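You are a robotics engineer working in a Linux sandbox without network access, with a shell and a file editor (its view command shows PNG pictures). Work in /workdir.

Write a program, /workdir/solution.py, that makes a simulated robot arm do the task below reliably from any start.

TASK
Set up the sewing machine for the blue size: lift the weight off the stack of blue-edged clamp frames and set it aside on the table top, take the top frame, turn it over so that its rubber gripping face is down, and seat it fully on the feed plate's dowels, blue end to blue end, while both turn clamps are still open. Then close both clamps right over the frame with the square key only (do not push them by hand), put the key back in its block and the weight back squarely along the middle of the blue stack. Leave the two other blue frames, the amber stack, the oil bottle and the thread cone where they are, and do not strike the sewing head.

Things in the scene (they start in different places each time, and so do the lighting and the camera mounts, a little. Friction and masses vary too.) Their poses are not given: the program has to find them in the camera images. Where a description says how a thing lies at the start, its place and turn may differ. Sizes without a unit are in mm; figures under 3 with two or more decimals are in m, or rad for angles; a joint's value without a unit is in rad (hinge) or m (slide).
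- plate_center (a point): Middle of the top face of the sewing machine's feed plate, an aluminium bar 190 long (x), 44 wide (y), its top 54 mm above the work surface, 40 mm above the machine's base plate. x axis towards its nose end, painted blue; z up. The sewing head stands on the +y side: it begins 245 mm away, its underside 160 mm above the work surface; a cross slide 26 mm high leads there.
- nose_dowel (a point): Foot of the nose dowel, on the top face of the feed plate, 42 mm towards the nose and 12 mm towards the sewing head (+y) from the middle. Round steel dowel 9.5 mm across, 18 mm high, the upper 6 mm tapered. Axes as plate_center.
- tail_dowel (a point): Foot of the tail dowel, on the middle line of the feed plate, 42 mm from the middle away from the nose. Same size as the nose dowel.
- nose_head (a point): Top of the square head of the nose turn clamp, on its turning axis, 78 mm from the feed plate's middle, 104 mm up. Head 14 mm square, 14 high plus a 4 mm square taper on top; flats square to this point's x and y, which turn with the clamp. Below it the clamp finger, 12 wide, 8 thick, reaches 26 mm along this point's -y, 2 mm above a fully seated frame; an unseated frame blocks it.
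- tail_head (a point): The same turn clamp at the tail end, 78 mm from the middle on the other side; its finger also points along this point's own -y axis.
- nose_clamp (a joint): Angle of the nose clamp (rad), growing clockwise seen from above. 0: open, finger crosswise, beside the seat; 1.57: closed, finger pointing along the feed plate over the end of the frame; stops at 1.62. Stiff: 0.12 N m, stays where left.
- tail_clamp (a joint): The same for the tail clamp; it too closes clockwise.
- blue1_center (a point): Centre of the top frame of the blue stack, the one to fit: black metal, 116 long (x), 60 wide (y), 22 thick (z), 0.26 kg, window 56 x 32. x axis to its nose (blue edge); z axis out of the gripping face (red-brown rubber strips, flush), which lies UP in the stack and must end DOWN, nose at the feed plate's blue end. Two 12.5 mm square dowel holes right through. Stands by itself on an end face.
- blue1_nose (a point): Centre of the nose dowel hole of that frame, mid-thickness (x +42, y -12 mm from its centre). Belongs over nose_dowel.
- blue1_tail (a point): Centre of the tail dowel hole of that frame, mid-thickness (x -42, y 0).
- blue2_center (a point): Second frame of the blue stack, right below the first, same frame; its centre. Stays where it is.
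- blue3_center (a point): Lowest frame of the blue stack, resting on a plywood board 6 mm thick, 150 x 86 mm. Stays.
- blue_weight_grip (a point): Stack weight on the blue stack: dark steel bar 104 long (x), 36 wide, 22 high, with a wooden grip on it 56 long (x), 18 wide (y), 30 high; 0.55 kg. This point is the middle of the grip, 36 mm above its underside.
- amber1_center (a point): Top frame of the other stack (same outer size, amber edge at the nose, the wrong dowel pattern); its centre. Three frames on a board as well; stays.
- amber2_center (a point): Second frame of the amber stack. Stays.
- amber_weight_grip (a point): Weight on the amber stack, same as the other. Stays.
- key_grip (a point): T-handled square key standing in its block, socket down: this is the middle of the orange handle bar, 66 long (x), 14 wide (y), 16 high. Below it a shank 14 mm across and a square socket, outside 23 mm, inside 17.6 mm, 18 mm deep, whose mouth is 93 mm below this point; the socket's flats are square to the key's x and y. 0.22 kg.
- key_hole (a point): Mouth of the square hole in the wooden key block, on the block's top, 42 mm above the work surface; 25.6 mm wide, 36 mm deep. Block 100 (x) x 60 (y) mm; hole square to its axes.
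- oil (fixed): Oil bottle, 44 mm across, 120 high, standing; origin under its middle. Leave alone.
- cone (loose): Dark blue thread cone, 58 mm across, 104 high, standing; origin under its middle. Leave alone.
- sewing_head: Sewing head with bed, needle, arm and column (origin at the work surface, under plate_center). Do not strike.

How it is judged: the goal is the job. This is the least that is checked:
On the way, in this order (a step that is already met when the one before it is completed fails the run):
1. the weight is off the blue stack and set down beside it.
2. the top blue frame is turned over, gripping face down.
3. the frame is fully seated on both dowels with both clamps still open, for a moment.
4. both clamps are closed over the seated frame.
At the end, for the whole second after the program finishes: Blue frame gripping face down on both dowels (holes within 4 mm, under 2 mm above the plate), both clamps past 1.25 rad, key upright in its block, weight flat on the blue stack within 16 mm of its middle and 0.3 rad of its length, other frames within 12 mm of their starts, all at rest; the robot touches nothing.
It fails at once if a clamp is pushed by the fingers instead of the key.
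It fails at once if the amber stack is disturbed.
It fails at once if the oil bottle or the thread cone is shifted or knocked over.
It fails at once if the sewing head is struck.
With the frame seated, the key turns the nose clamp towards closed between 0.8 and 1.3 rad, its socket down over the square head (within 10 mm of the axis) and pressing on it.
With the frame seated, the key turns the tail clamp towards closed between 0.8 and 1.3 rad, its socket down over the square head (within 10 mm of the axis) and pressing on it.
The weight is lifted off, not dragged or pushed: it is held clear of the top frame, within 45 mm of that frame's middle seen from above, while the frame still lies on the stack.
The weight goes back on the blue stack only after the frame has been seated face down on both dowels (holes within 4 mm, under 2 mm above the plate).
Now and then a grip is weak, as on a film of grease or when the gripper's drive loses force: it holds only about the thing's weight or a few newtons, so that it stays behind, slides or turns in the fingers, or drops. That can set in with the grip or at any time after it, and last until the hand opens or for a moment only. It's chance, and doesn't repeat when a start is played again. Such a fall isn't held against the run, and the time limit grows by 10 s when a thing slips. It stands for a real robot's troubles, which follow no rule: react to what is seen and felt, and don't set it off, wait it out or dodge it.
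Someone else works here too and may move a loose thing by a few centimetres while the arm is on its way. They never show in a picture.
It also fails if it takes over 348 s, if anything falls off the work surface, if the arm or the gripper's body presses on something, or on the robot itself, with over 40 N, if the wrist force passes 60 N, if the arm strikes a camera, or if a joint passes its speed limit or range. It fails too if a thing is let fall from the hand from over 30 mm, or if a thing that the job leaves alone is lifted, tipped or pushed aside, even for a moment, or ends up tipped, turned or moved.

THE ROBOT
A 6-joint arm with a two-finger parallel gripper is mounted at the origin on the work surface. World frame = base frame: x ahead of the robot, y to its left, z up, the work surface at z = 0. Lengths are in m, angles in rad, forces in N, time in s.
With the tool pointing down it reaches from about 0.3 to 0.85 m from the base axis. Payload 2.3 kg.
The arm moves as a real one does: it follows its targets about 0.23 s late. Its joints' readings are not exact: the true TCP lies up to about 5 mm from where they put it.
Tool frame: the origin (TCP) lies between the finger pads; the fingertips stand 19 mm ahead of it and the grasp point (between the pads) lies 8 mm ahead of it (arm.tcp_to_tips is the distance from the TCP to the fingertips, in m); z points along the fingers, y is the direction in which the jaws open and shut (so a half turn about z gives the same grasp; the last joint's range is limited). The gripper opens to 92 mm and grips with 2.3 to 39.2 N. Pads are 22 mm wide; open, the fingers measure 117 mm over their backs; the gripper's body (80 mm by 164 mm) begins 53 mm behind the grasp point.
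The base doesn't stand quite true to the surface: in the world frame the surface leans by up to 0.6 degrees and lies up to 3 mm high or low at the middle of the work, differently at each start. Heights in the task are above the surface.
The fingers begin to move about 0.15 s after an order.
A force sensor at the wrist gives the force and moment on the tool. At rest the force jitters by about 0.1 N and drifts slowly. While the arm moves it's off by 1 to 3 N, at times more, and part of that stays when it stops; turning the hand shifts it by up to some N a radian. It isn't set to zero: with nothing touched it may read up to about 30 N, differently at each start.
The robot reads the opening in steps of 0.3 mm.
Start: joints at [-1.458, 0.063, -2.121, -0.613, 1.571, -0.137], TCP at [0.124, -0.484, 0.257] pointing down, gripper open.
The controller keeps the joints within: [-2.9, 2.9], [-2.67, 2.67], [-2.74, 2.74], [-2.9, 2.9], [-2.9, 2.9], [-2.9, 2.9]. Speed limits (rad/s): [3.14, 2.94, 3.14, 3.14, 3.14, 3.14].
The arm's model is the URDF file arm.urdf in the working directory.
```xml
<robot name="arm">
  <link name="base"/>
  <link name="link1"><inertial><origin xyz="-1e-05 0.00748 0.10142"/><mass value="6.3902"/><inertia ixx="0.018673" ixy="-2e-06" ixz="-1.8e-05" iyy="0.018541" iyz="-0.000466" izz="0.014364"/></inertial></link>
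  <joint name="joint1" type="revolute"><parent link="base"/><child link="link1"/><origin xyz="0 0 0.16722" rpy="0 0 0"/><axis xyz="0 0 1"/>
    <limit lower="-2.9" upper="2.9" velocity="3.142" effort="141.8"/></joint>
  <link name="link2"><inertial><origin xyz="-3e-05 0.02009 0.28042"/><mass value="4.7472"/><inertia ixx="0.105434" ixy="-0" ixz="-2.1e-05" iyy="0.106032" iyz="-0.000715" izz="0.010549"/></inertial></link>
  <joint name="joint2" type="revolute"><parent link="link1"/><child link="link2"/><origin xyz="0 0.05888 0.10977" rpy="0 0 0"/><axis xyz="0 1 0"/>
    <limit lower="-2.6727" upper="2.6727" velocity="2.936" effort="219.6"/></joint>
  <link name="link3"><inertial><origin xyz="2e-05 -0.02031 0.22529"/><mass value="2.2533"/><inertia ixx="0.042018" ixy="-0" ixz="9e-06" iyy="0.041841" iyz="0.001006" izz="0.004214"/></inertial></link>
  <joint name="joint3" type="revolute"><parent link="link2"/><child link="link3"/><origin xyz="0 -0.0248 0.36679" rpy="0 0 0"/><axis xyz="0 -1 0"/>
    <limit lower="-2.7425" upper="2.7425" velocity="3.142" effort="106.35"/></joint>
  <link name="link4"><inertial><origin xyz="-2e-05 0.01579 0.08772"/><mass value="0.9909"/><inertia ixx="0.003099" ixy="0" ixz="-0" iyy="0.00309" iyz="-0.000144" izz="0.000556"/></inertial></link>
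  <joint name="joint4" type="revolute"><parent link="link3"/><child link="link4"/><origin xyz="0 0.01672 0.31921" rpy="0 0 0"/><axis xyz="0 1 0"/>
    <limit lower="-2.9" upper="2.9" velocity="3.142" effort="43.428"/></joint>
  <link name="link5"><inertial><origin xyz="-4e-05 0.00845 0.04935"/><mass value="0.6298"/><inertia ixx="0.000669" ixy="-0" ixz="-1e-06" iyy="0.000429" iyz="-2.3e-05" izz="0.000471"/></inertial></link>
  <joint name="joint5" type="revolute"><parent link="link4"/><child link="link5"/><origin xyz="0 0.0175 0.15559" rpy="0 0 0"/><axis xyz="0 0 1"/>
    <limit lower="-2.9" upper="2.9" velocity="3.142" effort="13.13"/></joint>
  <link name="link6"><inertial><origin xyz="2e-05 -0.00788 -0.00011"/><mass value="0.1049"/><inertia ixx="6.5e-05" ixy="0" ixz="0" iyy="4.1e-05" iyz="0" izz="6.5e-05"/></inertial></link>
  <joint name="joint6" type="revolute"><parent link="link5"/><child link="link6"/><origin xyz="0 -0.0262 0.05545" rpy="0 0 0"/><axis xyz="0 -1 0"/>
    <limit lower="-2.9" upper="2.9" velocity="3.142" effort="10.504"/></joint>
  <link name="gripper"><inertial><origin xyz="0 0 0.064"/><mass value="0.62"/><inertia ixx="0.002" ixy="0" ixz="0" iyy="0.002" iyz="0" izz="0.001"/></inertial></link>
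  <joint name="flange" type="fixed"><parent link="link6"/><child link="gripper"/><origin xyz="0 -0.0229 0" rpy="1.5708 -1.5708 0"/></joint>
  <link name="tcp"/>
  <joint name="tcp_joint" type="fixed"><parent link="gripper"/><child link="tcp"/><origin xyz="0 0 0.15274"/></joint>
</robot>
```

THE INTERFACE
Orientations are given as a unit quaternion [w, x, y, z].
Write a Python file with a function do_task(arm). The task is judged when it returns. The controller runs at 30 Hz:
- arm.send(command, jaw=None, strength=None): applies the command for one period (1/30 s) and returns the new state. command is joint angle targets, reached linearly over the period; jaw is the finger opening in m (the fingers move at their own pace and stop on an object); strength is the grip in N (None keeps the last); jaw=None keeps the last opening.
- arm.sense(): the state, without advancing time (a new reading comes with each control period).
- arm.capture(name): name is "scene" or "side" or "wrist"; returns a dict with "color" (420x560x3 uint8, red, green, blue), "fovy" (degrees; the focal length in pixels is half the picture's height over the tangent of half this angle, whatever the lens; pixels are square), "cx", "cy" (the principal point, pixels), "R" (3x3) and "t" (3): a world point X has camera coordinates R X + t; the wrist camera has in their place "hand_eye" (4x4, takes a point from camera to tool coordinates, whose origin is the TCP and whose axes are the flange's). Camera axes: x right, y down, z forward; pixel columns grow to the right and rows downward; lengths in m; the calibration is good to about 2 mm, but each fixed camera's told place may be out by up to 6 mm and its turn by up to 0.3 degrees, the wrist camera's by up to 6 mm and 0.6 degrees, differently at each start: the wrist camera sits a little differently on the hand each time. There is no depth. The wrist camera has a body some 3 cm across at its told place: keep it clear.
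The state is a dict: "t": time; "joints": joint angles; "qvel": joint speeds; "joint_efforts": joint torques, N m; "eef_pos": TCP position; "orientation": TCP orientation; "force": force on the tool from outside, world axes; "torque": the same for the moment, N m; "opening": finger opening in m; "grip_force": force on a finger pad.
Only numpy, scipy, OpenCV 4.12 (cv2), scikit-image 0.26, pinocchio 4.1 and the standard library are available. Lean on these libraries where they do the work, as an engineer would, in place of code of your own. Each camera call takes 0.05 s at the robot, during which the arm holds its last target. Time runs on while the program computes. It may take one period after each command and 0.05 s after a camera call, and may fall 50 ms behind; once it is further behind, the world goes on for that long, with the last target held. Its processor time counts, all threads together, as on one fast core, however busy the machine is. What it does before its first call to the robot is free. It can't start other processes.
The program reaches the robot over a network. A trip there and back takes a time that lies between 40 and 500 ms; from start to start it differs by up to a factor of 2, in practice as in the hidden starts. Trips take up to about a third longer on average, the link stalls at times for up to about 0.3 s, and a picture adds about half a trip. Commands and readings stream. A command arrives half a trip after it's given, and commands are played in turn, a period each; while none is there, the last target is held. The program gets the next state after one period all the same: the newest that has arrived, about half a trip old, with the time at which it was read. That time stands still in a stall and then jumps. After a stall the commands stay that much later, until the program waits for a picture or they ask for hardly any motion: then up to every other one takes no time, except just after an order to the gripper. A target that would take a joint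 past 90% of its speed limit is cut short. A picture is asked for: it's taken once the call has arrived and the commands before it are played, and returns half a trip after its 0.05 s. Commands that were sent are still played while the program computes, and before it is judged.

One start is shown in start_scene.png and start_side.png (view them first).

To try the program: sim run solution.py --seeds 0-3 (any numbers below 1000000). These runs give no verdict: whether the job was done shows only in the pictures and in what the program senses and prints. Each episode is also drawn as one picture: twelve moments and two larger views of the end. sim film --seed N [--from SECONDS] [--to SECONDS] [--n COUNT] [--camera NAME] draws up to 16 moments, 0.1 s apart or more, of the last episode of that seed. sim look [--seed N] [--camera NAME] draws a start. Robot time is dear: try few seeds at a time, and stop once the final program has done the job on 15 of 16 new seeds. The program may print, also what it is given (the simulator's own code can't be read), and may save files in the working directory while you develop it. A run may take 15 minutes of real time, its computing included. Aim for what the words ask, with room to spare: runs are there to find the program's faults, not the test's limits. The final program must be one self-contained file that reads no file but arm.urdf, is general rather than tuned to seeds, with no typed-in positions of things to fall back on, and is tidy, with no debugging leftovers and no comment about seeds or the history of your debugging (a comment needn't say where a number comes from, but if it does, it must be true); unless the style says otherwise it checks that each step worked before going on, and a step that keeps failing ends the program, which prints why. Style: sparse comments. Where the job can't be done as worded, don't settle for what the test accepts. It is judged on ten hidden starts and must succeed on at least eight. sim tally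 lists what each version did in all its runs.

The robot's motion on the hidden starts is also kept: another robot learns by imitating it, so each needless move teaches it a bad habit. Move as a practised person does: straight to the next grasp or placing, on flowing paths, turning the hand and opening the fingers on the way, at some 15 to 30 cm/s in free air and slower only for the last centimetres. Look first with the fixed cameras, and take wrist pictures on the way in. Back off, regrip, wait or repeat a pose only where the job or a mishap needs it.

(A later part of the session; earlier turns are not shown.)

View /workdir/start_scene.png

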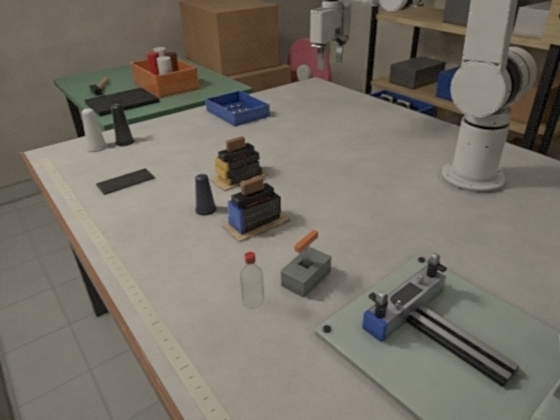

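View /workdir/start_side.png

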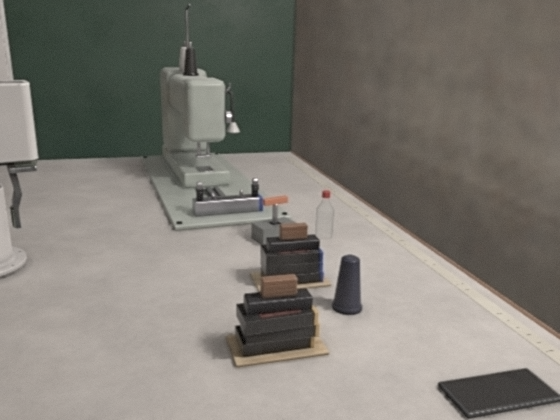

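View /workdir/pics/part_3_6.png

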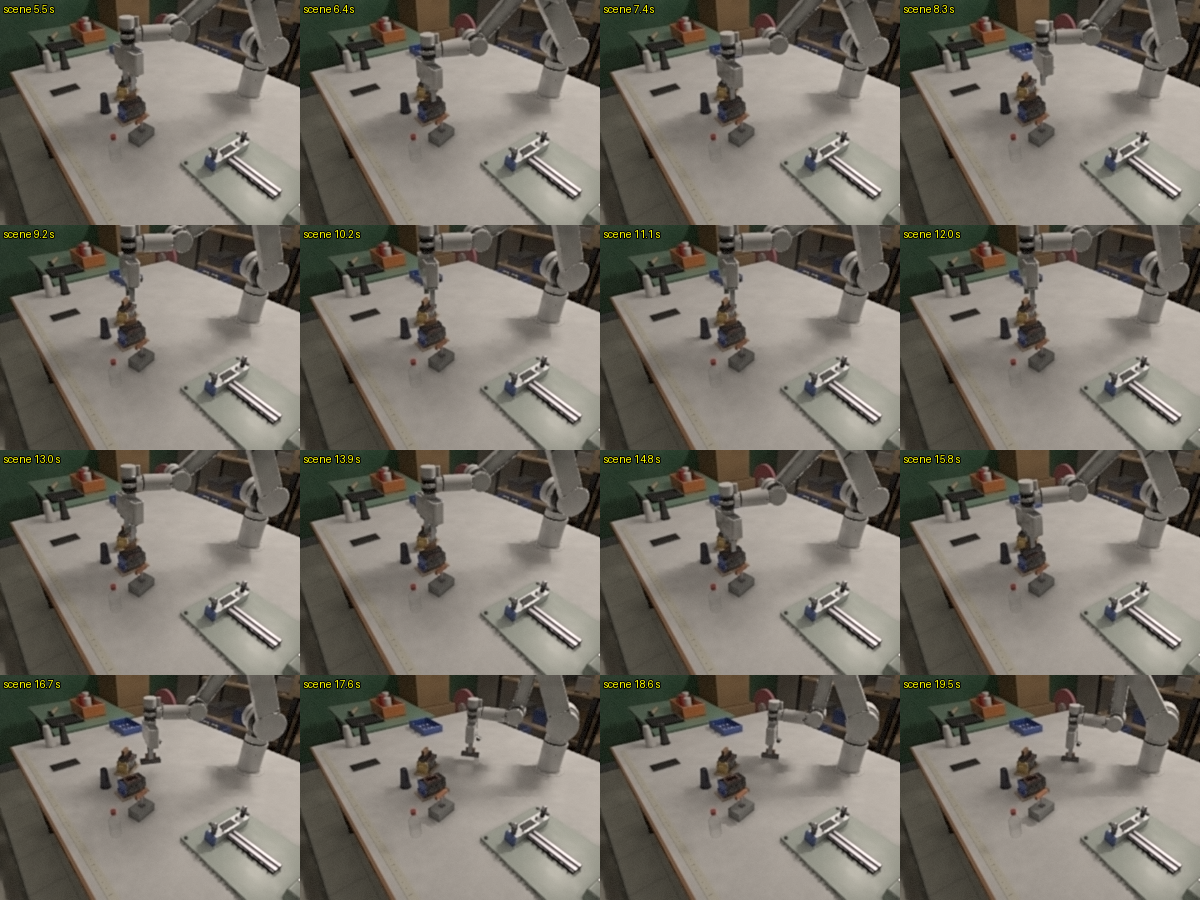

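```bash
cd /workdir && python - <<'E'
def edit(p,*pairs):
    s=open(p).read()
    for a,b in pairs:
        assert s.count(a)==1,(p,a,s.count(a))
        s=s.replace(a,b)
    open(p,'w').write(s)
def between(p,a,b):
    s=open(p).read();i=s.index(a);return s[i:s.index(b,i)]
edit('src/a_geom.py',('''def level(position''','''def raised(T, height):
    return shifted(T, height * EZ)


def backed_off(T, distance):
    return T @ rigid(-distance * EZ)


def lean(T):
    return np.arccos(np.clip(-T[2, 2], -1, 1))


def level(position'''))
edit('src/b_shapes.py',('''(-54, -43))
''','''(-54, -43))
    s.solid((-152, 152), (-72, 520), (-43, -40))
'''))
edit('src/d_world.py',('self.anchor = self.parent = self.slot = None','self.anchor = self.parent = self.slot = self.last_rest = None'))
p='src/e_motion.py'
edit(p,(between(p,'    def arch(','    def run('),'''    def arch(self, start, end, height, steep=False):
        """An empty hand swings about the point it looks at, a full one about its load."""
        A, B = self.world.tool(start), self.world.tool(end)
        turn, pivot = offset(A, B), np.array([0, 0, 0 if self.held else STANDOFF, 1])
        long_way_round = abs(end[5] - start[5]) > 2.2 or norm(turn[3:]) > 2.6
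        poses = []
        for t in np.linspace(0, 1, 13)[1:]:
            u, rise = ((1 - np.cos(np.pi * t)) / 2, np.sin(np.pi * t)) if steep else (t, 4 * t * (1 - t))
            T = self.world.tool(start + u * (end - start)) if long_way_round else A @ nudge(u * turn)
            poses.append(shifted(T, ((A + u * (B - A) - T) @ pivot)[:3] + height * rise * EZ))
        return self.curve(start, poses, FREE_SPEED)

'''),
(between(p,'    def travel(','    def move('),'''    def travel(self, goal, jaw=None):
        """Leaves by the planned exit, then flows to the goal on the lowest arch that clears everything."""
        end = self.solve(goal)
        if end is None:
            raise Mishap("a pose is out of reach")
        legs, q = [], self.q
        if self.exit:
            legs.append(self.line(q, shifted(self.tool, self.exit[0]), self.exit[1], 0.3))
            q = legs[0].end
        free = int(legs[0].cruise / DT) + 5 if legs else 0
        load = (self.held.shape, self.world.local(self.held)) if self.held else None
        opening = self.width if self.held else max(self.jaw, jaw or 0)
        at_ends = self.clearances([q, end], opening, load).min(0)
        needed = np.minimum(26 * MM if load else 12 * MM, at_ends - (8 * MM if load else 3 * MM))
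        least = np.minimum(4 * MM, at_ends - 3 * MM)
        best, best_margin = None, -np.inf
        for height, steep in ARCHES:
            try:
                path = blend(self.q, legs + [self.arch(q, end, height, steep)])
            except Mishap:
                continue
            gaps = self.clearances(path[free::3], opening, load).min(0)
            if (gaps >= least).all() and (gaps - needed).min() > best_margin:
                best, best_margin = path, (gaps - needed).min()
            if best_margin >= 0:
                break
        if best is None:
            raise Mishap("there is no clear path")
        self.exit = None
        self.run(best, jaws=None if jaw is None else (free, jaw))

'''),
('STANDOFF = 65 * MM\n','''STANDOFF = 65 * MM
ARCHES = [(h, False) for h in (0, 0.015, 0.03, 0.05, 0.07)] + [(h, True) for h in (0.05, 0.08, 0.12, 0.18)]
'''),
('''        self.camera_spot = np.zeros(3)
''','''        self.camera_spot = np.zeros(3)
        self.exit = None  # shift and speed with which the next journey must begin
'''),
('''                self.yield_to_contact()
                raise Mishap("the hand ran''','''                self.yield_to_contact()
                self.exit = self.exit or (30 * MM * EZ, NEAR_SPEED)
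                raise Mishap("the hand ran'''),
('gaps = [(points[..., 2] - radii).min(1)]','gaps = [(points[..., 2] - radii).min(1)]'),
('''    def fits(self, T, opening, but=(), load=None, room=1.2 * MM):
        q = self.solve(T)
        return q if q is not None and self.clearances([q], opening, load, but).min() > room else None
''','''    def fits(self, T, opening, but=(), room=4.5 * MM):
        q = self.solve(T)
        return q is not None and self.clearances([q], opening, None, but).min() > room
'''))
E
cat > src/f_job.py <<'E'


# ---------------------------------------------------------------- grasps

Grasp = namedtuple("Grasp", "tool width")
GRIP_FORCE = {"frame": 12.0, "weight": 14.0, "key": 16.0}  # light, so that the pads give before the wrist is overloaded
FIRM_GRIP = 38.0
FINGER_ROOM = 28 * MM
MOST_LEAN = np.radians(76)


def grasps(point, jaws, approach, width):
    """The two tool poses, in a thing's frame, that pinch it at a point (mm) from a direction."""
    out = []
    for y in (jaws, -jaws):
        T = rigid(np.array(point) * MM - GRASP_AHEAD * approach)
        T[:3, :3] = np.c_[np.cross(y, approach), y, approach]
        out.append(Grasp(T, width * MM))
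    return out


def leaning(down, towards, degrees):
    """The direction in which a hand points that leans from over a face towards one end."""
    return np.cos(np.radians(degrees)) * down - np.sin(np.radians(degrees)) * towards


def low_grasps(point, jaws, down, towards, degrees, depth, width):
    """A leaning pinch whose lowest fingertip corner lies at a depth (mm) below the point."""
    a = np.radians(abs(degrees))
    point = np.array(point) + down * (depth - 11 * (np.cos(a) + np.sin(a)))
    return grasps(point, jaws, leaning(down, towards, degrees), width)


def frame_grasps(down, degrees, depth):
    return low_grasps((0, 0, 0), EY, down, EX, degrees, depth, 60)


SEAT_GRASPS = [frame_grasps(EZ, d, depth) for depth in (7, 5) for d in (0, -24, 24)]
STAND_GRASPS = [
    *[frame_grasps(down, d, depth) for d in (-25, 25, -45, 45) for depth in (7, 5) for down in (-EZ, EZ)],
    *[grasps((30 * end, 0, 0), EY, -end * EX, 60) for end in (1, -1)],
    *[grasps((0, 15 * side, 0), EZ, leaning(-side * EY, EX, d), 22) for d in (-30, 30) for side in (1, -1)]]
WEIGHT_GRASPS = [grasps((0, 0, 2), EY, -EZ, 18)]
WEIGHT_RIGHTING = [grasps((0, 4 * side, 5), EX, leaning(-side * EY, EZ, d), 56) for d in (40, 22) for side in (1, -1)]
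# The hand leans towards its camera, which then sees the socket past the handle.
KEY_GRASPS = [[grasps((0, 0, 0), EY, leaning(-EZ, end * EX, 15), 14)[end > 0] for end in (1, -1)]]
KEY_RIGHTING = [
    *[low_grasps((0, 0, -3), EX, -side * EY, EZ, d, 2, 66) for d in (18, 30) for side in (1, -1)],
    *[grasps((6 * end, 0, -6), EY, leaning(-EZ, end * EX, d), 14) for d in (45, 62, 30) for end in (1, -1)],
    *[low_grasps((0, 0, -42), EX, -side * EY, EZ, 18, 4, 14) for side in (1, -1)]]


# ---------------------------------------------------------------- the job

def on_sides(height):
    return [rigid(height * MM * EZ, turn * EX) for turn in (np.pi / 2, -np.pi / 2)]


FACE_UP, FACE_DOWN = rigid(11 * MM * EZ), rigid(11 * MM * EZ, np.pi * EX)
ON_END = [rigid(58 * MM * EZ, turn * EY) for turn in (np.pi / 2, -np.pi / 2)]
UPRIGHT_WEIGHT, UPRIGHT_KEY = rigid(36 * MM * EZ), rigid(93 * MM * EZ)
KEY_IN_HOLE, KEY_ON_HEAD, WEIGHT_ON_FRAME = rigid(57 * MM * EZ), rigid(125 * MM * EZ), rigid(47 * MM * EZ)
FALLEN_KEY = [rigid(7.2 * MM * EZ, (np.pi / 2 + 0.06) * EX), rigid(31 * MM * EZ, (np.pi / 2 - 0.25) * EY)]
Loose = namedtuple("Loose", "colour mark rests")
LOOSE = {"frame": Loose("blue", 55 * MM * EX, [*ON_END, FACE_UP, FACE_DOWN, *on_sides(30)]),
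         "weight": Loose("warm", np.zeros(3), [UPRIGHT_WEIGHT, on_sides(18)[0]]),
         "key": Loose("warm", np.zeros(3), [UPRIGHT_KEY, *FALLEN_KEY])}
RESTING = planar(0, 0, 0.1 * MM, 0.001)
MOVED = planar(45 * MM, 0.45, 4 * MM)
TURNING_ROOM = 0.56
CLOSED, SHUT = 1.55, 1.44
KEY_PLAY = 0.42  # the socket's play on the head plus the give of the pads
HOLE_DEPTH = 36 * MM
RIM_SEARCH = [1.6 * MM * way for way in (0 * EX, EX, -EX, EY, -EY)]
MOST_TRIES = 7


class Job:
    def __init__(self, arm):
        self.world = World()
        self.robot = Robot(arm, self.world)
        self.plate, self.block = Thing("feed plate", PLATE), Thing("key block", BLOCK)
        self.clamps = [Thing("tail clamp", CLAMP, 2 * MM), Thing("nose clamp", CLAMP, 2 * MM)]
        self.frame, self.pile = Thing("frame", FRAME), Thing("blue stack", FRAME)
        self.weight, self.key = Thing("weight", WEIGHT), Thing("key", KEY)
        self.missing, self.searches = None, 0
        self.needs_new_grip = False
        self.key_regrips = 0

    def pose(self, thing):
        return self.world.pose(thing, self.robot.q)

    # -- seeing

    def survey(self):
        world, robot = self.world, self.robot
        scene, side, wrist = (robot.picture(name) for name in ("scene", "side", "wrist"))
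        robot.camera_spot = wrist.mount[:3, 3]
        if world.calibrate_wrist(wrist) < 0.6:
            raise Failure("the wrist camera does not show the fingers")

        def found(name, shape, colour, mark, height, keep, turns=36):
            poses = world.find([scene], shape, colour, np.array(mark) * MM, [rigid(height * MM * EZ)], keep, turns)
            if not poses or poses[0][1] < 0.4:
                raise Failure(f"the {name} is not to be seen")
            return [T for T, _ in poses]

        rough = planar(12 * MM, 0.15) + RESTING
        world.put(self.plate, found("feed plate", PLATE, "blue", (93, 0, -15), 54, 2)[0], rough)
        for clamp, x, yaw in zip(self.clamps, (-78, 78), (np.pi, 0)):
            world.put(clamp, level(x * MM * EX, yaw), planar(0.1 * MM, 0.2) + RESTING, self.plate)
        for view in (scene, side):
            world.measure(view, self.plate)

        first, *others = found("frame stack", STACK, "warm", (0, 0, 111), 0, 3)
        stacks = [first] + [T for T in others if norm((T - first)[:3, 3]) > 0.08][:1]
        piles = [Thing("amber stack", STACK, 8 * MM) for _ in stacks]
        for pile, T in zip(piles, stacks):
            world.put(pile, T, RESTING)
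        stacks = [world.search([scene, side], STACK, T, planar(25 * MM, 0.25), [pile], rounds=4, count=80)[0]
                  for pile, T in zip(piles, stacks)]
        ends = [(T @ level((0, 0, 0), yaw), k) for k, T in enumerate(stacks) for yaw in (0, np.pi)]
        blue, k = max(ends, key=lambda end: sum(self.blueness(v, raised(end[0], z * MM))
                                                for v in (scene, side) for z in (17, 39, 61)))
        for pile, T in zip(piles, stacks):
            world.put(pile, T, RESTING)
        world.things.remove(piles[k])
        world.put(self.pile, raised(blue, 39 * MM), rough)
        world.put(Thing("board", UNDER_FRAME), np.eye(4), RESTING, self.pile)
        world.put(self.frame, raised(blue, 61 * MM), rough)
        world.put(self.weight, raised(blue, 108 * MM), rough)

        key = found("key", KEY, "warm", (0, 0, 0), 99, 2)
        key = next((T for T in key if all(norm((T - s)[:2, 3]) > 0.08 for s in stacks)), key[0])
        world.put(self.key, key, rough)
        world.put(self.block, key @ inv(KEY_IN_HOLE), rough)
        self.track(scene, self.block, planar(8 * MM, 0.4))
        world.put(self.key, self.pose(self.block) @ KEY_IN_HOLE, rough)
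        for name, shape, colour, mark in (("thread cone", CONE, "dark", 50), ("oil bottle", BOTTLE, "red", 114)):
            world.put(Thing(name, shape, 15 * MM), found(name, shape, colour, (0, 0, mark), 0, 2, 1)[0], RESTING)
        world.put(Thing("sewing head", SEWING_HEAD), np.eye(4), RESTING, self.plate)
        world.put(Thing("arm", ARM_COLUMN), np.eye(4), RESTING)

    def blueness(self, view, T):
        """How blue the nose of a frame at T looks, weighted by how much of it faces the camera."""
        M = inv(self.world.camera(view)) @ T
        nose = FRAME.colours == "blue"
        X = carry(M, FRAME.spots[nose])
        area = np.maximum(-(FRAME.spot_faces[nose] @ M[:3, :3].T * X).sum(1), 0) / norm(X, axis=1)
        red, green, blue = sample(view.image, view.project(X)[None])[0].T
        return ((blue - (red + green) / 2) * area).mean()

    def track(self, view, thing, spread):
        """Finds a resting thing near where it is thought to be. Returns whether it was seen."""
        world, before, known = self.world, self.pose(thing), self.world.P.copy()
        count = 400 if spread[3] else 120
        guess, _ = world.search([view], thing.shape, before, spread, [thing], count=count)
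        shift, turn = norm((guess - before)[:2, 3]), norm(offset(before, guess)[3:])
        world.loosen(thing, planar(1.5 * MM + shift, 0.02 + turn, *(spread[2:4] if spread[3] else (0, 0))))
        if world.measure(view, thing, guess, 0.5) >= 0.5:
            return True
        world.P = known
        return False

    def track_stack(self, view):
        if self.near(self.frame, raised(self.pose(self.pile), 22 * MM), 20 * MM, 0.4):
            if self.track(view, self.frame, planar(20 * MM, 0.35, 4 * MM)):
                if self.blueness(view, self.pose(self.frame)) < 0:
                    raise Failure("the frame under the weight has no blue edge")
                self.world.put(self.pile, raised(self.pose(self.frame), -22 * MM), planar(5 * MM, 0.15) + RESTING)

    def track_key_block(self, view):
        if self.key_home():
            key_in_block = inv(self.pose(self.block)) @ self.pose(self.key)
            self.track(view, self.block, MOVED)
            self.world.put(self.key, self.pose(self.block) @ key_in_block, planar(2 * MM, 0.1) + RESTING)

    def track_machine(self, view):
        world = self.world
        guess, _ = world.search([view], PLATE, self.pose(self.plate), planar(8 * MM, 0.03, 4 * MM), [self.plate],
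                                rounds=4, count=80)
        if world.measure(view, self.plate, guess, 0.4) < 0.4:
            raise Mishap("the feed plate is not to be made out")

    def track_clamp(self, view, clamp):
        """The square head looks the same each quarter turn, so the whole travel is searched for the finger."""
        world = self.world
        starts = [self.pose(clamp) @ level((0, 0, 0), self.angle(clamp) - a) for a in (self.angle(clamp), 0.3, 1.2)]
        fits = [world.trial(view, clamp, world.search([view], CLAMP, T, planar(0.5 * MM, 0.45), [clamp],
                                                      rounds=3, count=50)[0], planar(0.5 * MM, 0.1) + RESTING)
                for T in starts]
        guess, _ = max(fits, key=lambda fit: fit[1].length + 25 * (fit is fits[0]))
        world.loosen(clamp, planar(0, 0.3 + norm(offset(starts[0], guess)[3:])))
        return world.measure(view, clamp, guess, 0.45, (3, 2, 2)) >= 0.45

    def track_held(self, view):
        """Finds how the thing sits in the fingers now."""
        world, thing = self.world, self.robot.held
        tool, before = world.tool(view.q), world.pose(thing, view.q)
        give = np.array([0.7 * MM, 0.2 * MM, 0.7 * MM, 0.015, 0.012, 0.008])
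        own = np.abs(np.kron(np.eye(2), before[:3, :3].T @ tool[:3, :3])) @ give
        guess, best = world.trial(view, thing, before, own)
        world.loosen(thing, give * [1, 1, 0.5, 1, 1, 1])
        slipped = False
        for slide, turn, count in ((8 * MM, 0.15, 120), (18 * MM, 0.5, 300), (25 * MM, 1.5, 900)):
            if best.support < (0.78 if turn < 0.2 else 0.68):
                other, _ = world.search([view], thing.shape, before, [slide, 0, slide, 0.03, turn, 0], [thing],
                                        tool[:3, :3], 7, count, 0.6)
                other, fit = world.trial(view, thing, other, 2 * own)
                if fit.length > best.length + 25:
                    guess, best, slipped = other, fit, True
        if slipped:
            world.put(thing, inv(tool) @ guess, give * [4, 2, 4, 2, 3, 2], HAND)
        if world.measure(view, thing, guess, 0.55, (3, 2, 2)) < 0.55:
            raise Mishap(f"the {thing.name} is not to be made out in the fingers")

    def lose(self, thing, place, reason):
        self.missing = thing, place[:3, 3]
        return Mishap(f"the {thing.name} {reason}")

    def look_for_missing(self):
        """Finds a thing that was dropped or moved, however it lies."""
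        world, robot, (thing, place) = self.world, self.robot, self.missing
        if thing in world.things:
            world.things.remove(thing)
        out = np.clip(norm(place[:2]), 0.36, 0.72) * place[:2] / norm(place[:2])
        yaw = heading(robot.tool[:3, 0]) + (0, 1.2, -2.4)[self.searches % 3]
        self.searches += 1
        stations = [level([*(out + u * ([0.5, 0] - out)), 0.22], yaw + half) @ rigid(turn=np.pi * EX)
                    for u in (0, 0.2, 0.4, 1) for half in (0, np.pi)]
        robot.travel(next((T for T in stations if robot.fits(T, WIDE_OPEN, room=25 * MM)), stations[-1]), WIDE_OPEN)
        views = [robot.look(), robot.picture("scene"), robot.picture("side")]
        T, spread = self.likeliest_pose(thing, place, views)
        world.put(thing, T, spread)
        if max([world.measure(view, thing) for view in views]) < 0.55:
            self.missing = thing, (place + T[:3, 3]) / 2
            raise Mishap(f"the {thing.name} is not to be seen")
        self.missing, self.searches = None, 0

    def likeliest_pose(self, thing, place, views):
        world, loose = self.world, LOOSE[thing.name]
        obstacles = [t for t in world.things if thing is not self.key or t not in (self.block, *self.clamps)]
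        floors = {0.0}
        for other in world.things:
            if other.parent is not self.plate and world.gaps(place[None] * [1, 1, 0], other)[0] < 0.12:
                floors |= {round(z, 2) for z in carry(self.pose(other), other.shape.solids[:, 1])[:, 2] if z < 0.08}
        found = world.find(views[:2], thing.shape, loose.colour, loose.mark,
                           [raised(rest, z) for rest in loose.rests for z in floors], 8, 24, place)
        fits = []
        for T in [thing.last_rest] + [T for T, _ in found]:
            T, score = world.search(views, thing.shape, T, planar(15 * MM, 0.4, 15 * MM, 0.5), rounds=8, shrink=0.65)
            points = carry(T, box_points(thing.shape.solids, 12 * MM))
            gap = min(points[:, 2].min(), *(world.gaps(points, other).min() for other in obstacles))
            fits.append((score - 40 * max(-gap - 4 * MM, 0), T))
        T = max(fits, key=lambda fit: fit[0])[1]
        up = T[:3, :3] @ max((rest[2, :3] for rest in loose.rests), key=lambda up: up @ T[2, :3])
        if up[2] < np.cos(0.08):
            return T, planar(5 * MM, 0.1, 5 * MM, 0.1)
        T[:3, :3] = pin.exp3(np.cross(up, EZ)) @ T[:3, :3]
        return T, planar(5 * MM, 0.1, 4 * MM, 0.004)

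    # -- what has been done

    def near(self, thing, T, distance, angle):
        v = offset(T, self.pose(thing))
        return thing is not self.robot.held and norm(v[:3]) < distance and norm(v[3:]) < angle

    def stands_at(self, thing, T, distance, height):
        """Whether a thing stands upright at T, however turned."""
        M = inv(T) @ self.pose(thing)
        return thing is not self.robot.held and norm(M[:2, 3]) < distance and abs(M[2, 3]) < height and M[2, 2] > 0.98

    def seat(self):
        return self.pose(self.plate) @ FACE_DOWN

    def seated(self):
        return self.near(self.frame, self.seat(), 4 * MM, 0.07)

    def angle(self, clamp):
        T = self.world.local(clamp)
        return wrap(heading(T[:3, 3]) - heading(T[:3, 0]))

    def key_home(self):
        return self.stands_at(self.key, self.pose(self.block) @ KEY_IN_HOLE, 12 * MM, 8 * MM)

    def weight_home(self):
        T = self.pose(self.pile) @ WEIGHT_ON_FRAME
        aligned = abs(wrap(heading(self.pose(self.weight)[:3, 0]) - heading(T[:3, 0]), np.pi)) < 0.15
        return aligned and self.stands_at(self.weight, T, 8 * MM, 6 * MM)

    def weight_aside(self):
        T = self.pose(self.weight)
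        return norm((T - self.pose(self.pile))[:2, 3]) > 0.1 and T[2, 3] < 44 * MM and T[2, 2] > 0.99

    # -- choosing grasps and places

    def reachable(self, thing, T, grasp):
        """Whether the hand can get to a grasp on the thing at T and away again."""
        tool, opening = T @ grasp.tool, min(grasp.width + FINGER_ROOM, WIDE_OPEN)
        return (lean(tool) < MOST_LEAN and abs(tool[2, 1]) < 0.6
                and all(self.robot.fits(backed_off(tool, d), opening, [thing]) for d in (0, STANDOFF)))

    def choose(self, thing, options, goals, suits=None, onward=None):
        """The first kind of grasp that works, with the goal that takes the least motion."""
        robot = self.robot

        def effort(a, b):
            return norm((a - b) / JOINT_SPEED)

        for pair in options:
            plans = []
            for grasp in pair:
                if not self.reachable(thing, self.pose(thing), grasp):
                    continue
                q = robot.solve(self.pose(thing) @ grasp.tool)
                for goal in goals:
                    end = robot.solve(goal @ grasp.tool) if lean(goal @ grasp.tool) < MOST_LEAN else None
                    if end is not None:
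                        rest = 0 if onward is None else norm((onward - goal)[:3, 3]) / FREE_SPEED
                        plans.append((effort(robot.q, q) + effort(q, end) + 0.2 * abs(end[5]) + rest, grasp, goal))
            for _, grasp, goal in sorted(plans, key=lambda plan: plan[0]):
                if self.reachable(thing, goal, grasp) and (suits is None or suits(goal, grasp)):
                    return grasp, goal
        return None

    def nearest(self, goals):
        """Of the poses to which the held thing can be brought, the one that takes the least motion."""
        robot = self.robot
        ends = [(goal, robot.solve(self.holding_at(goal))) for goal in goals if lean(self.holding_at(goal)) < MOST_LEAN]
        ends = [(norm((q - robot.q) / JOINT_SPEED) + 0.3 * abs(q[5]), goal) for goal, q in ends if q is not None]
        for _, goal in sorted(ends, key=lambda end: end[0]):
            if robot.fits(self.holding_at(goal), robot.width + FINGER_ROOM):
                return goal
        self.needs_new_grip = True
        raise Mishap(f"the {robot.held.name} cannot be put down as it is held")

    def spots(self, thing, yaws, room):
        """Poses on free table in front of the arm; yaws count from the direction away from the base."""
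        places = np.array([(r * np.cos(a), r * np.sin(a), 0.01) for r in (0.35, 0.39, 0.43)
                           for a in np.arange(-1.2, 0.5, 0.12)])
        gaps = np.min([self.world.gaps(places, t) for t in self.world.things if t is not thing], 0)
        return [level(p * [1, 1, 0], heading(p) + yaw) for p in places[gaps > room] for yaw in yaws]

    def plan_standing(self):
        """Where to stand the frame so that the hand can swing round it and take it from the other side."""
        robot, frame = self.robot, self.frame

        def can_go_on(T, first, room):
            for second in (pair[0] for pair in SEAT_GRASPS[1:3]):
                if all(self.reachable(frame, at, second) for at in (T, self.seat())):
                    start, end = (robot.solve(backed_off(T @ g.tool, STANDOFF)) for g in (first, second))
                    try:
                        swing = start + robot.arch(start, end, 0.015).qs(np.linspace(0, 1, 9))
                    except Mishap:
                        return False
                    return robot.clearances(swing, WIDE_OPEN, None, [frame]).min() > room
            return False

        goals = [T @ rest for T in self.spots(frame, (np.pi / 2, -np.pi / 2), 0.11) for rest in ON_END]
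        return (self.choose(frame, STAND_GRASPS, goals, partial(can_go_on, room=15 * MM), self.seat())
                or self.choose(frame, STAND_GRASPS, goals, partial(can_go_on, room=-20 * MM), self.seat()))

    def plan_seating(self):
        return self.choose(self.frame, SEAT_GRASPS, [self.seat()])

    # -- handling

    def pick(self, thing, plan, lift, track_support=None, firmly=False):
        """Goes to a thing, looks, and takes it with the grasp that plan() gives. Returns the planned goal."""
        robot, world = self.robot, self.world
        for _ in range(4):
            thing.last_rest = self.pose(thing)
            chosen = plan()
            if chosen is None:
                raise self.lose(thing, thing.last_rest, "lies where the fingers cannot take it")
            grasp, goal = chosen
            expected, opening = self.pose(thing) @ grasp.tool, min(grasp.width + FINGER_ROOM, WIDE_OPEN)
            robot.travel(backed_off(expected, STANDOFF), opening)
            view = robot.look()
            if track_support:
                track_support(view)
            lies_flat = max(rest[2, :3] @ thing.last_rest[2, :3] for rest in LOOSE[thing.name].rests) > np.cos(0.012)
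            if not self.track(view, thing, MOVED if lies_flat else planar(12 * MM, 0.2, 6 * MM, 0.12)):
                raise self.lose(thing, thing.last_rest, "is not where it was")
            tool = self.pose(thing) @ grasp.tool
            change = offset(expected, tool)
            if norm(change[:3]) < 30 * MM and norm(change[3:]) < 0.4 and robot.fits(tool, opening, [thing], 3 * MM):
                break
        else:
            raise Mishap(f"the {thing.name} does not stay in place")
        robot.exit = -50 * MM * tool[:3, 2], NEAR_SPEED
        if robot.move([(backed_off(tool, 38 * MM), NEAR_SPEED), (tool, 0.1)], robot.feeling(10)):
            raise Mishap(f"the fingers met something on the way to the {thing.name}")
        if not robot.close(grasp.width, FIRM_GRIP if firmly else GRIP_FORCE[thing.name]):
            robot.open(opening)
            raise Mishap(f"the fingers did not close on the {thing.name}")
        thing.last_rest, self.needs_new_grip = self.pose(thing), False
        robot.held, robot.width = thing, grasp.width
        world.put(thing, inv(grasp.tool), np.array([0.5 * MM, 0.15 * MM, 0.7 * MM, 0.003, 0.008, 0.003]), HAND)
        robot.exit = lift * EZ, 0.09 if thing is self.key else NEAR_SPEED
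        return goal

    def holding_at(self, T):
        """The tool pose that has the held thing at T."""
        return T @ inv(self.world.local(self.robot.held))

    def aim(self, goal):
        """Checks that the hand, holding the thing as it does now, can bring it to a goal."""
        tool = self.holding_at(goal)
        if not self.robot.fits(tool, self.robot.width + FINGER_ROOM, room=2 * MM):
            self.needs_new_grip = True
            raise Mishap(f"the {self.robot.held.name} has turned too far in the fingers")
        return tool

    def short_of(self, goal, height, distance):
        """A tool pose above a goal and on the way to it."""
        tool = raised(self.aim(goal), height)
        way = (self.robot.tool - tool)[:3, 3] * [1, 1, 0]
        return shifted(tool, way * min(1, distance / (norm(way) + 1e-9)))

    def lower(self, goal, entry, doubt, creep=CREEP_SPEED):
        """Brings the held thing in line at a height above its goal, then down until it rests, creeping
        from the height to which the goal is in doubt. Returns how far above the goal it stopped."""
        robot, tool = self.robot, self.aim(goal)
        robot.held.last_rest = goal
        blocked, touched = robot.feeling(9), robot.feeling(4, EZ)
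        stops = [(raised(tool, entry), NEAR_SPEED), (raised(tool, doubt), 0.04)]
        above = (robot.tool - tool)[2, 3]
        if norm((robot.tool - tool)[:2, 3]) > 5 * MM and above > entry + 15 * MM:
            stops.insert(0, (raised(tool, max(above - 5 * MM, entry + 15 * MM)), NEAR_SPEED))
        if not robot.move(stops, blocked):
            robot.move([(raised(tool, -6.5 * MM), creep)], touched)
        return (robot.tool - tool)[2, 3]

    def expect_down(self, gap, tolerance):
        if gap > tolerance:
            self.robot.exit = 40 * MM * EZ, 0.08
            self.world.loosen(self.robot.held, np.array([2 * MM, 0.2 * MM, 2 * MM, 0.01, 0.03, 0.01]))
            raise Mishap(f"the {self.robot.held.name} stopped {gap / MM:.0f} mm above its place")

    def release(self, T):
        robot, thing = self.robot, self.robot.held
        robot.open(min(robot.width + FINGER_ROOM, WIDE_OPEN))
        self.world.put(thing, T, planar(1 * MM, 0.02) + RESTING)
        thing.last_rest = T
        robot.exit = -45 * MM * robot.tool[:3, 2], NEAR_SPEED

    def set_down(self, goal):
        """Puts the held thing down on the table."""
        robot = self.robot
        robot.travel(raised(self.holding_at(goal), 35 * MM))
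        robot.strength = GRIP_FORCE[robot.held.name]
        self.track_held(robot.look())
        self.expect_down(self.lower(goal, 12 * MM, 3.5 * MM), 12 * MM)
        self.release(goal)

    # -- the steps

    def park_weight(self):
        weight = self.weight
        spots = [T @ UPRIGHT_WEIGHT for T in self.spots(weight, (0, np.pi), 0.09)]
        spots = [T for T in spots if norm((T - self.pose(self.plate))[:2, 3]) > TURNING_ROOM] or spots
        self.set_down(self.pick(weight, lambda: self.choose(weight, WEIGHT_GRASPS, spots), 48 * MM, self.track_stack))

    def stand_frame(self):
        self.set_down(self.pick(self.frame, self.plan_standing, 45 * MM))

    def seat_frame(self):
        robot = self.robot
        if not robot.held:
            self.pick(self.frame, self.plan_seating, 45 * MM)
        robot.travel(shifted(self.aim(self.seat()), 66 * MM * EZ - 65 * MM * self.pose(self.plate)[:3, 1]))
        view = robot.look()
        self.track_held(view)
        self.track_machine(view)
        self.expect_down(self.lower(self.seat(), 25 * MM, 1.2 * MM), 4.5 * MM)
        self.release(self.seat())

    def take_key(self):
        key = self.key
        self.pick(key, lambda: self.choose(key, KEY_GRASPS, [self.pose(key)]), 68 * MM, self.track_key_block)

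    def on_head(self, clamp):
        """Of the four ways the key fits on a clamp, the one that leaves the wrist most room to turn."""
        robot, ways = self.robot, []
        sweep = CLOSED - self.angle(clamp) + KEY_PLAY
        for yaw in np.arange(4) * np.pi / 2:
            T = self.pose(clamp) @ KEY_ON_HEAD @ level((0, 0, 0), yaw)
            tool = self.holding_at(T)
            q = robot.solve(tool)
            finger_in_view = tool[:3, 0] @ self.pose(clamp)[:3, 1] < 0.5
            if q is not None and abs(q[5] + sweep) < 2.5 and finger_in_view:
                ways.append((abs(q[5] - robot.q[5]) + abs(q[5] + sweep), T))
        if not ways:
            self.needs_new_grip = True
            raise Mishap("the key cannot be turned as it is held")
        return min(ways, key=lambda way: way[0])[1]

    def turn_key(self, clamp, angle):
        robot, tool, axis = self.robot, self.robot.tool, self.pose(clamp)[:3, 3]
        about = [rigid(axis, -a * EZ) @ rigid(-axis) for a in np.linspace(0, angle, 13)[1:]]
        leg = robot.curve(robot.q, [T @ tool for T in about], FREE_SPEED, 0.25)
        leg.cruise = max(leg.cruise, abs(angle) / 1.2)
        pried_open = robot.run(blend(robot.q, [leg]), lambda: robot.state["opening"] > robot.width + 4 * MM)
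        self.key.last_rest = level(axis, heading(self.pose(self.key)[:3, 0])) @ KEY_ON_HEAD
        if pried_open:
            self.release(self.key.last_rest)
            raise Mishap("the key turned in the fingers")

    def close_clamp(self, clamp):
        robot, world = self.robot, self.world
        robot.travel(self.short_of(self.on_head(clamp), 46 * MM, 10 * MM))
        view = robot.look()
        self.track_held(view)
        self.track_machine(view)
        if not self.track_clamp(view, clamp):
            raise Mishap(f"the {clamp.name} is not to be made out")
        seen = self.track(view, self.frame, planar(3 * MM, 0.04, 4 * MM, 0.04))
        if not self.seated() or not seen and clamp is self.clamps[0]:
            raise self.lose(self.frame, self.seat(), "is not on its seat")
        if self.angle(clamp) > SHUT:
            return
        self.expect_down(self.lower(self.on_head(clamp), 24 * MM, 1.5 * MM), 6 * MM)
        robot.exit = 38 * MM * EZ, 0.07
        for play in (KEY_PLAY, 0):
            angle, before = CLOSED - self.angle(clamp), world.local(clamp)
            self.turn_key(clamp, angle + play)
            world.put(clamp, before @ level((0, 0, 0), -angle), planar(0.1 * MM, 0.1) + RESTING, self.plate)
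            if not self.track_clamp(robot.look(), clamp):
                world.put(clamp, before, planar(0.1 * MM, 0.5) + RESTING, self.plate)
                break
            if self.angle(clamp) > SHUT:
                break
        self.turn_key(clamp, -0.55 * KEY_PLAY)
        if self.angle(clamp) < SHUT:
            raise Mishap(f"the {clamp.name} did not close")

    def return_key(self):
        robot = self.robot

        def in_hole():
            return self.nearest([self.pose(self.block) @ KEY_IN_HOLE @ level((0, 0, 0), yaw) for yaw in (0, np.pi)])

        robot.travel(self.short_of(in_hole(), HOLE_DEPTH + 22 * MM, 15 * MM))
        view = robot.look()
        self.track_held(view)
        if not self.track(view, self.block, MOVED):
            raise Mishap("the key block is not where it was")
        for shift in RIM_SEARCH:
            goal = in_hole() @ rigid(shift)
            if self.lower(raised(goal, HOLE_DEPTH), 7 * MM, 2 * MM, 1.5 * CREEP_SPEED) < -6 * MM:
                break
            robot.move([(raised(robot.tool, 9 * MM), 0.07)])
            self.track_held(robot.look())
        else:
            raise Mishap("the key does not enter its hole")
        self.key.last_rest, tool = goal, self.holding_at(goal)
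        robot.move([(raised(tool, 1 * MM), 0.07)], robot.feeling(12, EZ))
        self.expect_down((robot.tool - tool)[2, 3], 10 * MM)
        self.release(goal)

    def return_weight(self):
        robot, weight = self.robot, self.weight

        def on_pile():
            return [self.pose(self.pile) @ WEIGHT_ON_FRAME @ level((0, 0, 0), yaw) for yaw in (0, np.pi)]

        if not robot.held:
            self.pick(weight, lambda: self.choose(weight, WEIGHT_GRASPS, on_pile()), 55 * MM)
        robot.travel(self.short_of(self.nearest(on_pile()), 42 * MM, 30 * MM))
        view = robot.look()
        self.track_held(view)
        if not any(self.track(view, self.pile, spread) for spread in (planar(15 * MM, 0.35, 4 * MM), MOVED)):
            raise Mishap("the blue stack is not to be made out")
        goal = self.nearest(on_pile())
        self.expect_down(self.lower(goal, 10 * MM, 2 * MM), 9 * MM)
        self.release(goal)
        robot.travel(raised(robot.tool, 75 * MM))
        if not self.track(robot.look(), weight, planar(12 * MM, 0.2, 4 * MM)):
            raise self.lose(weight, goal, "is not on the stack")

    def stand_up(self, thing):
        """Stands a fallen weight or key on the table again."""
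        options = KEY_RIGHTING if thing is self.key else WEIGHT_RIGHTING
        spots = [T @ LOOSE[thing.name].rests[0] for T in self.spots(thing, np.arange(4) * np.pi / 2, 0.09)]
        self.set_down(self.pick(thing, lambda: self.choose(thing, options, spots), 60 * MM, firmly=True))

    def put_aside(self):
        """Sets the held thing on the table, to be taken afresh."""
        thing = self.robot.held
        spots, rests = self.spots(thing, np.arange(4) * np.pi / 2, 0.1), LOOSE[thing.name].rests
        try:
            goal = self.nearest([T @ rest for T in spots for rest in rests[:4 if thing is self.frame else 1]])
        except Mishap:
            goal = self.nearest([T @ rest for T in spots for rest in rests])
        self.set_down(goal)

    def next_step(self):
        held = self.robot.held

        def upright(thing):
            return thing is held or self.pose(thing)[2, 2] > 0.85

        if self.missing and not held:
            return self.look_for_missing,
        if held is self.key and (self.needs_new_grip or self.missing or not self.seated()):
            self.key_regrips += 1
            hangs_straight = self.world.local(held)[2, 2] < -0.7
            return (self.return_key if hangs_straight and self.key_regrips < 3 else self.put_aside),
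        if held and (self.needs_new_grip or self.missing):
            return self.put_aside,
        if not self.seated():
            if held:
                return (self.seat_frame if held is self.frame and self.can_seat_held() else self.put_aside),
            if not upright(self.weight):
                return self.stand_up, self.weight
            if not self.weight_aside():
                return self.park_weight,
            return (self.seat_frame if self.plan_seating() else self.stand_frame),
        open_clamps = [clamp for clamp in self.clamps if self.angle(clamp) < SHUT - 0.05]
        if open_clamps or not self.key_home():
            if held:
                return (self.close_clamp, open_clamps[0]) if open_clamps else (self.return_key,)
            return (self.take_key,) if upright(self.key) else (self.stand_up, self.key)
        if not self.weight_home():
            return (self.return_weight,) if upright(self.weight) else (self.stand_up, self.weight)
        return None

    def can_seat_held(self):
        return lean(self.holding_at(self.seat())) < np.radians(50)

    def run(self):
        robot, tries, mishaps = self.robot, Counter(), Counter()
        self.survey()
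        while step := self.next_step():
            name = step[0].__name__.replace("_", " ")
            tries[step] += 1
            if tries[step] > MOST_TRIES:
                raise Failure(f"'{name}' keeps failing")
            try:
                step[0](*step[1:])
            except Mishap as mishap:
                print(f"{name}: {mishap}")
                mishaps[step] += 1
                if isinstance(mishap, Lost):
                    self.missing, robot.exit = (robot.held, robot.lost_at[:3, 3]), (20 * MM * EZ, NEAR_SPEED)
                    self.world.things.remove(robot.held)
                    robot.held = None
                elif mishaps[step] % 2 == 0:
                    self.needs_new_grip = True


def do_task(arm):
    try:
        Job(arm).run()
    except Failure as reason:
        print(f"Stopped: {reason}")
E
sed -i 's/from functools import cached_property/from functools import cached_property, partial/' src/a_geom.py
sed -i 's/^    j.clamps=\[D/    r.exit=None;r.jaw=.088;j.clamps=[D/' dev/rd.py
python dev/off.py
cat > dev/t11.py <<'E'
from rd import *
for tag in sys.argv[1:]:
    R=load(tag);V=views(R);ks=[r[1] for r in R if r[0]=='fit' and 'clamp' in r[2]];ns=[r[2] for r in R if r[0]=='fit' and 'clamp' in r[2]]
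    for k,n in zip(ks,ns):
        out=[]
        for wrong in (0,1.,-1.5):
            j=job(V,k,'post');c=j.world.D[n];a0=j.angle(c)
            if wrong:j.world.put(c,j.world.local(c)@level((0,0,0),-(np.clip(a0+wrong,0,1.55)-a0)),planar(.0001,.1)+RESTING,j.plate)
            t=time.process_time();ok=j.track_clamp(V[k]['v'],c);out.append((bool(ok),round(float(j.angle(c)),2)))
        print(tag,k,n,round(a0,2),out,round(time.process_time()-t,3))
E
python dev/t11.py 53385 56443 56207 52054
```

```text
data/g0_17972.pkl 1.19 [-1.033 -4.405 -1.922 -2.08  -3.165 -6.007]
{'feed plate': [527.0, 242.0, -5.0], 'amber stack': [546.0, -156.0, -22.0], 'blue stack': [501.0, -366.0, -8.0], 'key block': [598.0, 30.0, -20.0], 'thread cone': [707.0, -303.0, -21.0], 'oil bottle': [757.0, 97.0, 4.0]}
park [ 323.3 -283.5   36.     0.     0.   -41.3]
stand 0.89 [387.2 -46.7  58.  -83.1  90.    0. ] [-0.834  0.91  -2.07  -1.75   1.846  2.491] [ 0.192  0.608 -2.389 -0.845  0.532  2.221]
seat [-0.749  0.489 -2.221 -0.213  2.402  0.509] [ 0.378  0.902 -2.181 -1.891  1.391  0.425]
data/g1_18648.pkl 1.08 [ 3.417 -2.603  0.218 -0.173  1.405  2.093]
{'feed plate': [569.0, 212.0, 5.0], 'amber stack': [531.0, -219.0, 177.0], 'blue stack': [461.0, -386.0, 0.0], 'key block': [684.0, 49.0, 167.0], 'thread cone': [723.0, -293.0, -21.0], 'oil bottle': [811.0, 19.0, 10.0]}
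park [ 287.  -320.2   36.     0.     0.   -48.1]
stand 0.17 [350.  -0.  58.  90.  90.   0.] [-0.931  0.858 -2.123 -1.679  1.915 -0.887] [-0.684  0.425 -2.331 -0.249  2.348  0.48 ]
seat [ 0.347  0.56  -2.472 -0.807  0.538 -0.845] [ 0.269  0.931 -2.105 -1.876  1.499  0.162]
data/g2_18702.pkl 1.13 [-1.101 -0.331  2.491  0.636  3.341  0.97 ]
{'feed plate': [462.0, 212.0, 1.0], 'amber stack': [585.0, -162.0, -166.0], 'blue stack': [474.0, -421.0, -22.0], 'key block': [620.0, -11.0, 22.0], 'thread cone': [704.0, -293.0, 1.0], 'oil bottle': [736.0, 97.0, 12.0]}
park [ 287.  -320.2   36.     0.     0.   -48.1]
stand 0.98 [426.9 -51.5  58.  -83.1  90.    0. ] [-0.905  0.941 -2.026 -1.778  1.787  2.656] [ 0.166  0.656 -2.285 -0.827  0.518  2.178]
seat [-0.699  0.547 -2.122 -0.209  2.442  0.555] [ 0.351  0.936 -2.407 -2.172  1.436  0.312]
data/g3_18804.pkl 1.07 [-2.929 -3.735  0.762 -0.64   5.17   4.513]
{'feed plate': [576.0, 224.0, -5.0], 'amber stack': [620.0, -152.0, -28.0], 'blue stack': [461.0, -369.0, 12.0], 'key block': [647.0, 32.0, -19.0], 'thread cone': [736.0, -304.0, -18.0], 'oil bottle': [790.0, 12.0, -13.0]}
park [ 246.6 -352.3   36.     0.     0.   -55. ]
stand 0.25 [347.5  41.9  58.   83.1  90.    0. ] [-0.93   0.804 -2.138 -1.563  1.965 -1.101] [-0.566  0.42  -2.329 -0.24   2.349  0.476]
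seat [ 0.466  0.554 -2.475 -0.809  0.538 -0.847] [ 0.312  0.918 -2.062 -1.798  1.414  0.367]
data/g4_24652.pkl 0.77 [-0.489  2.276 -4.164  0.069  0.915  4.722]
{'feed plate': [561.0, 230.0, -5.0], 'amber stack': [544.0, -218.0, 174.0], 'blue stack': [537.0, -368.0, -15.0], 'key block': [597.0, -2.0, 25.0], 'thread cone': [734.0, -322.0, -21.0], 'oil bottle': [748.0, 92.0, 1.0]}
park [ 323.3 -283.5   36.     0.     0.   -41.3]
stand 0.27 [350.  -0.  58.  90.  90.   0.] [-0.773  0.946 -1.968 -1.727  1.778 -0.468] [-0.685  0.416 -2.328 -0.235  2.349  0.477]
seat [ 0.346  0.548 -2.474 -0.801  0.539 -0.848] [ 0.332  0.907 -2.1   -1.822  1.409  0.382]
data/g5_25307.pkl 0.78 [-1.943  4.192 -1.258 -3.151 -0.642 -4.605]
{'feed plate': [583.0, 242.0, -2.0], 'amber stack': [490.0, -352.0, -170.0], 'blue stack': [537.0, -186.0, -17.0], 'key block': [695.0, 56.0, -20.0], 'thread cone': [724.0, -255.0, -23.0], 'oil bottle': [792.0, 11.0, -12.0]}
park [ 323.3 -283.5   36.     0.     0.   -41.3]
stand 0.22 [340.   83.2  58.   76.2  90.    0. ] [-0.482  0.95  -2.239 -2.046  1.647 -0.164] [-0.445  0.419 -2.328 -0.238  2.349  0.477]
seat [ 0.586  0.553 -2.475 -0.806  0.539 -0.848] [ 0.333  0.927 -2.019 -1.767  1.426  0.339]
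data/g6_25474.pkl 0.77 [-2.366 -1.375  4.034  0.246  1.455  2.84 ]
{'feed plate': [492.0, 248.0, -1.0], 'amber stack': [548.0, -379.0, -146.0], 'blue stack': [633.0, -194.0, 2.0], 'key block': [683.0, -40.0, 16.0], 'thread cone': [718.0, -300.0, -21.0], 'oil bottle': [830.0, 3.0, 1.0]}
park [ 287.  -320.2   36.     0.     0.   -48.1]
stand 0.28 [426.9 -51.5  58.   96.9  90.    0. ] [-0.466  0.956 -1.931 -1.703  1.775 -0.456] [-0.696  0.536 -2.134 -0.233  2.435  0.575]
seat [ 0.168  0.648 -2.274 -0.784  0.506 -0.944] [ 0.404  0.897 -2.275 -1.986  1.405  0.394]
data/g7_26400.pkl 0.75 [ 1.641 -0.163  1.183  3.277 -1.964  4.132]
{'feed plate': [535.0, 221.0, -3.0], 'amber stack': [554.0, -185.0, -18.0], 'blue stack': [489.0, -373.0, 11.0], 'key block': [701.0, -17.0, -2.0], 'thread cone': [754.0, -270.0, -16.0], 'oil bottle': [733.0, 80.0, 8.0]}
park [ 287.  -320.2   36.     0.     0.   -48.1]
stand 0.91 [387.2 -46.7  58.  -83.1  90.    0. ] [-0.894  0.831 -2.059 -1.529  1.957  2.093] [ 0.191  0.601 -2.391 -0.843  0.533  2.218]
seat [-0.75   0.484 -2.219 -0.204  2.403  0.507] [ 0.327  0.902 -2.191 -1.913  1.42   0.357]
53385 11 tail clamp 0.13 [(True, 0.15), (True, 0.15), (True, 0.14)] 0.135
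53385 12 tail clamp 1.51 [(True, 1.49), (True, 1.51), (True, 1.51)] 0.099
53385 13 nose clamp -0.15 [(True, -0.14), (True, -0.14), (True, -0.14)] 0.139
53385 14 nose clamp 1.56 [(True, 1.55), (True, 1.55), (True, 1.55)] 0.127
56443 11 tail clamp 0.11 [(True, 0.12), (True, 0.12), (True, 0.12)] 0.138
56443 12 tail clamp 1.6 [(True, 1.6), (True, 1.61), (True, 1.61)] 0.126
56443 13 nose clamp -0.08 [(True, -0.08), (True, -0.08), (True, -0.08)] 0.135
56443 14 nose clamp 1.56 [(True, 1.56), (True, 1.57), (True, 1.57)] 0.124
56207 11 tail clamp 0.18 [(True, 0.18), (True, 0.18), (True, 0.18)] 0.137
56207 12 tail clamp 1.57 [(True, 1.57), (True, 1.57), (True, 1.57)] 0.125
56207 13 nose clamp 0.2 [(True, 0.15), (True, 0.15), (True, 0.15)] 0.136
56207 14 nose clamp 1.61 [(True, 1.61), (True, 1.61), (True, 1.61)] 0.125
52054 11 tail clamp 0.26 [(True, 0.28), (True, 0.28), (True, 0.28)] 0.095
52054 12 tail clamp 1.58 [(True, 1.62), (True, 1.63), (True, 1.62)] 0.085
52054 13 nose clamp 0.29 [(True, 0.29), (True, 0.29), (True, 0.29)] 0.093
52054 14 nose clamp 1.47 [(True, 1.46), (True, 1.46), (True, 1.47)] 0.085
<sys>:0: UserWarning: Gimbal lock detected. Setting third angle to zero since it is not possible to uniquely determine all angles.
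```

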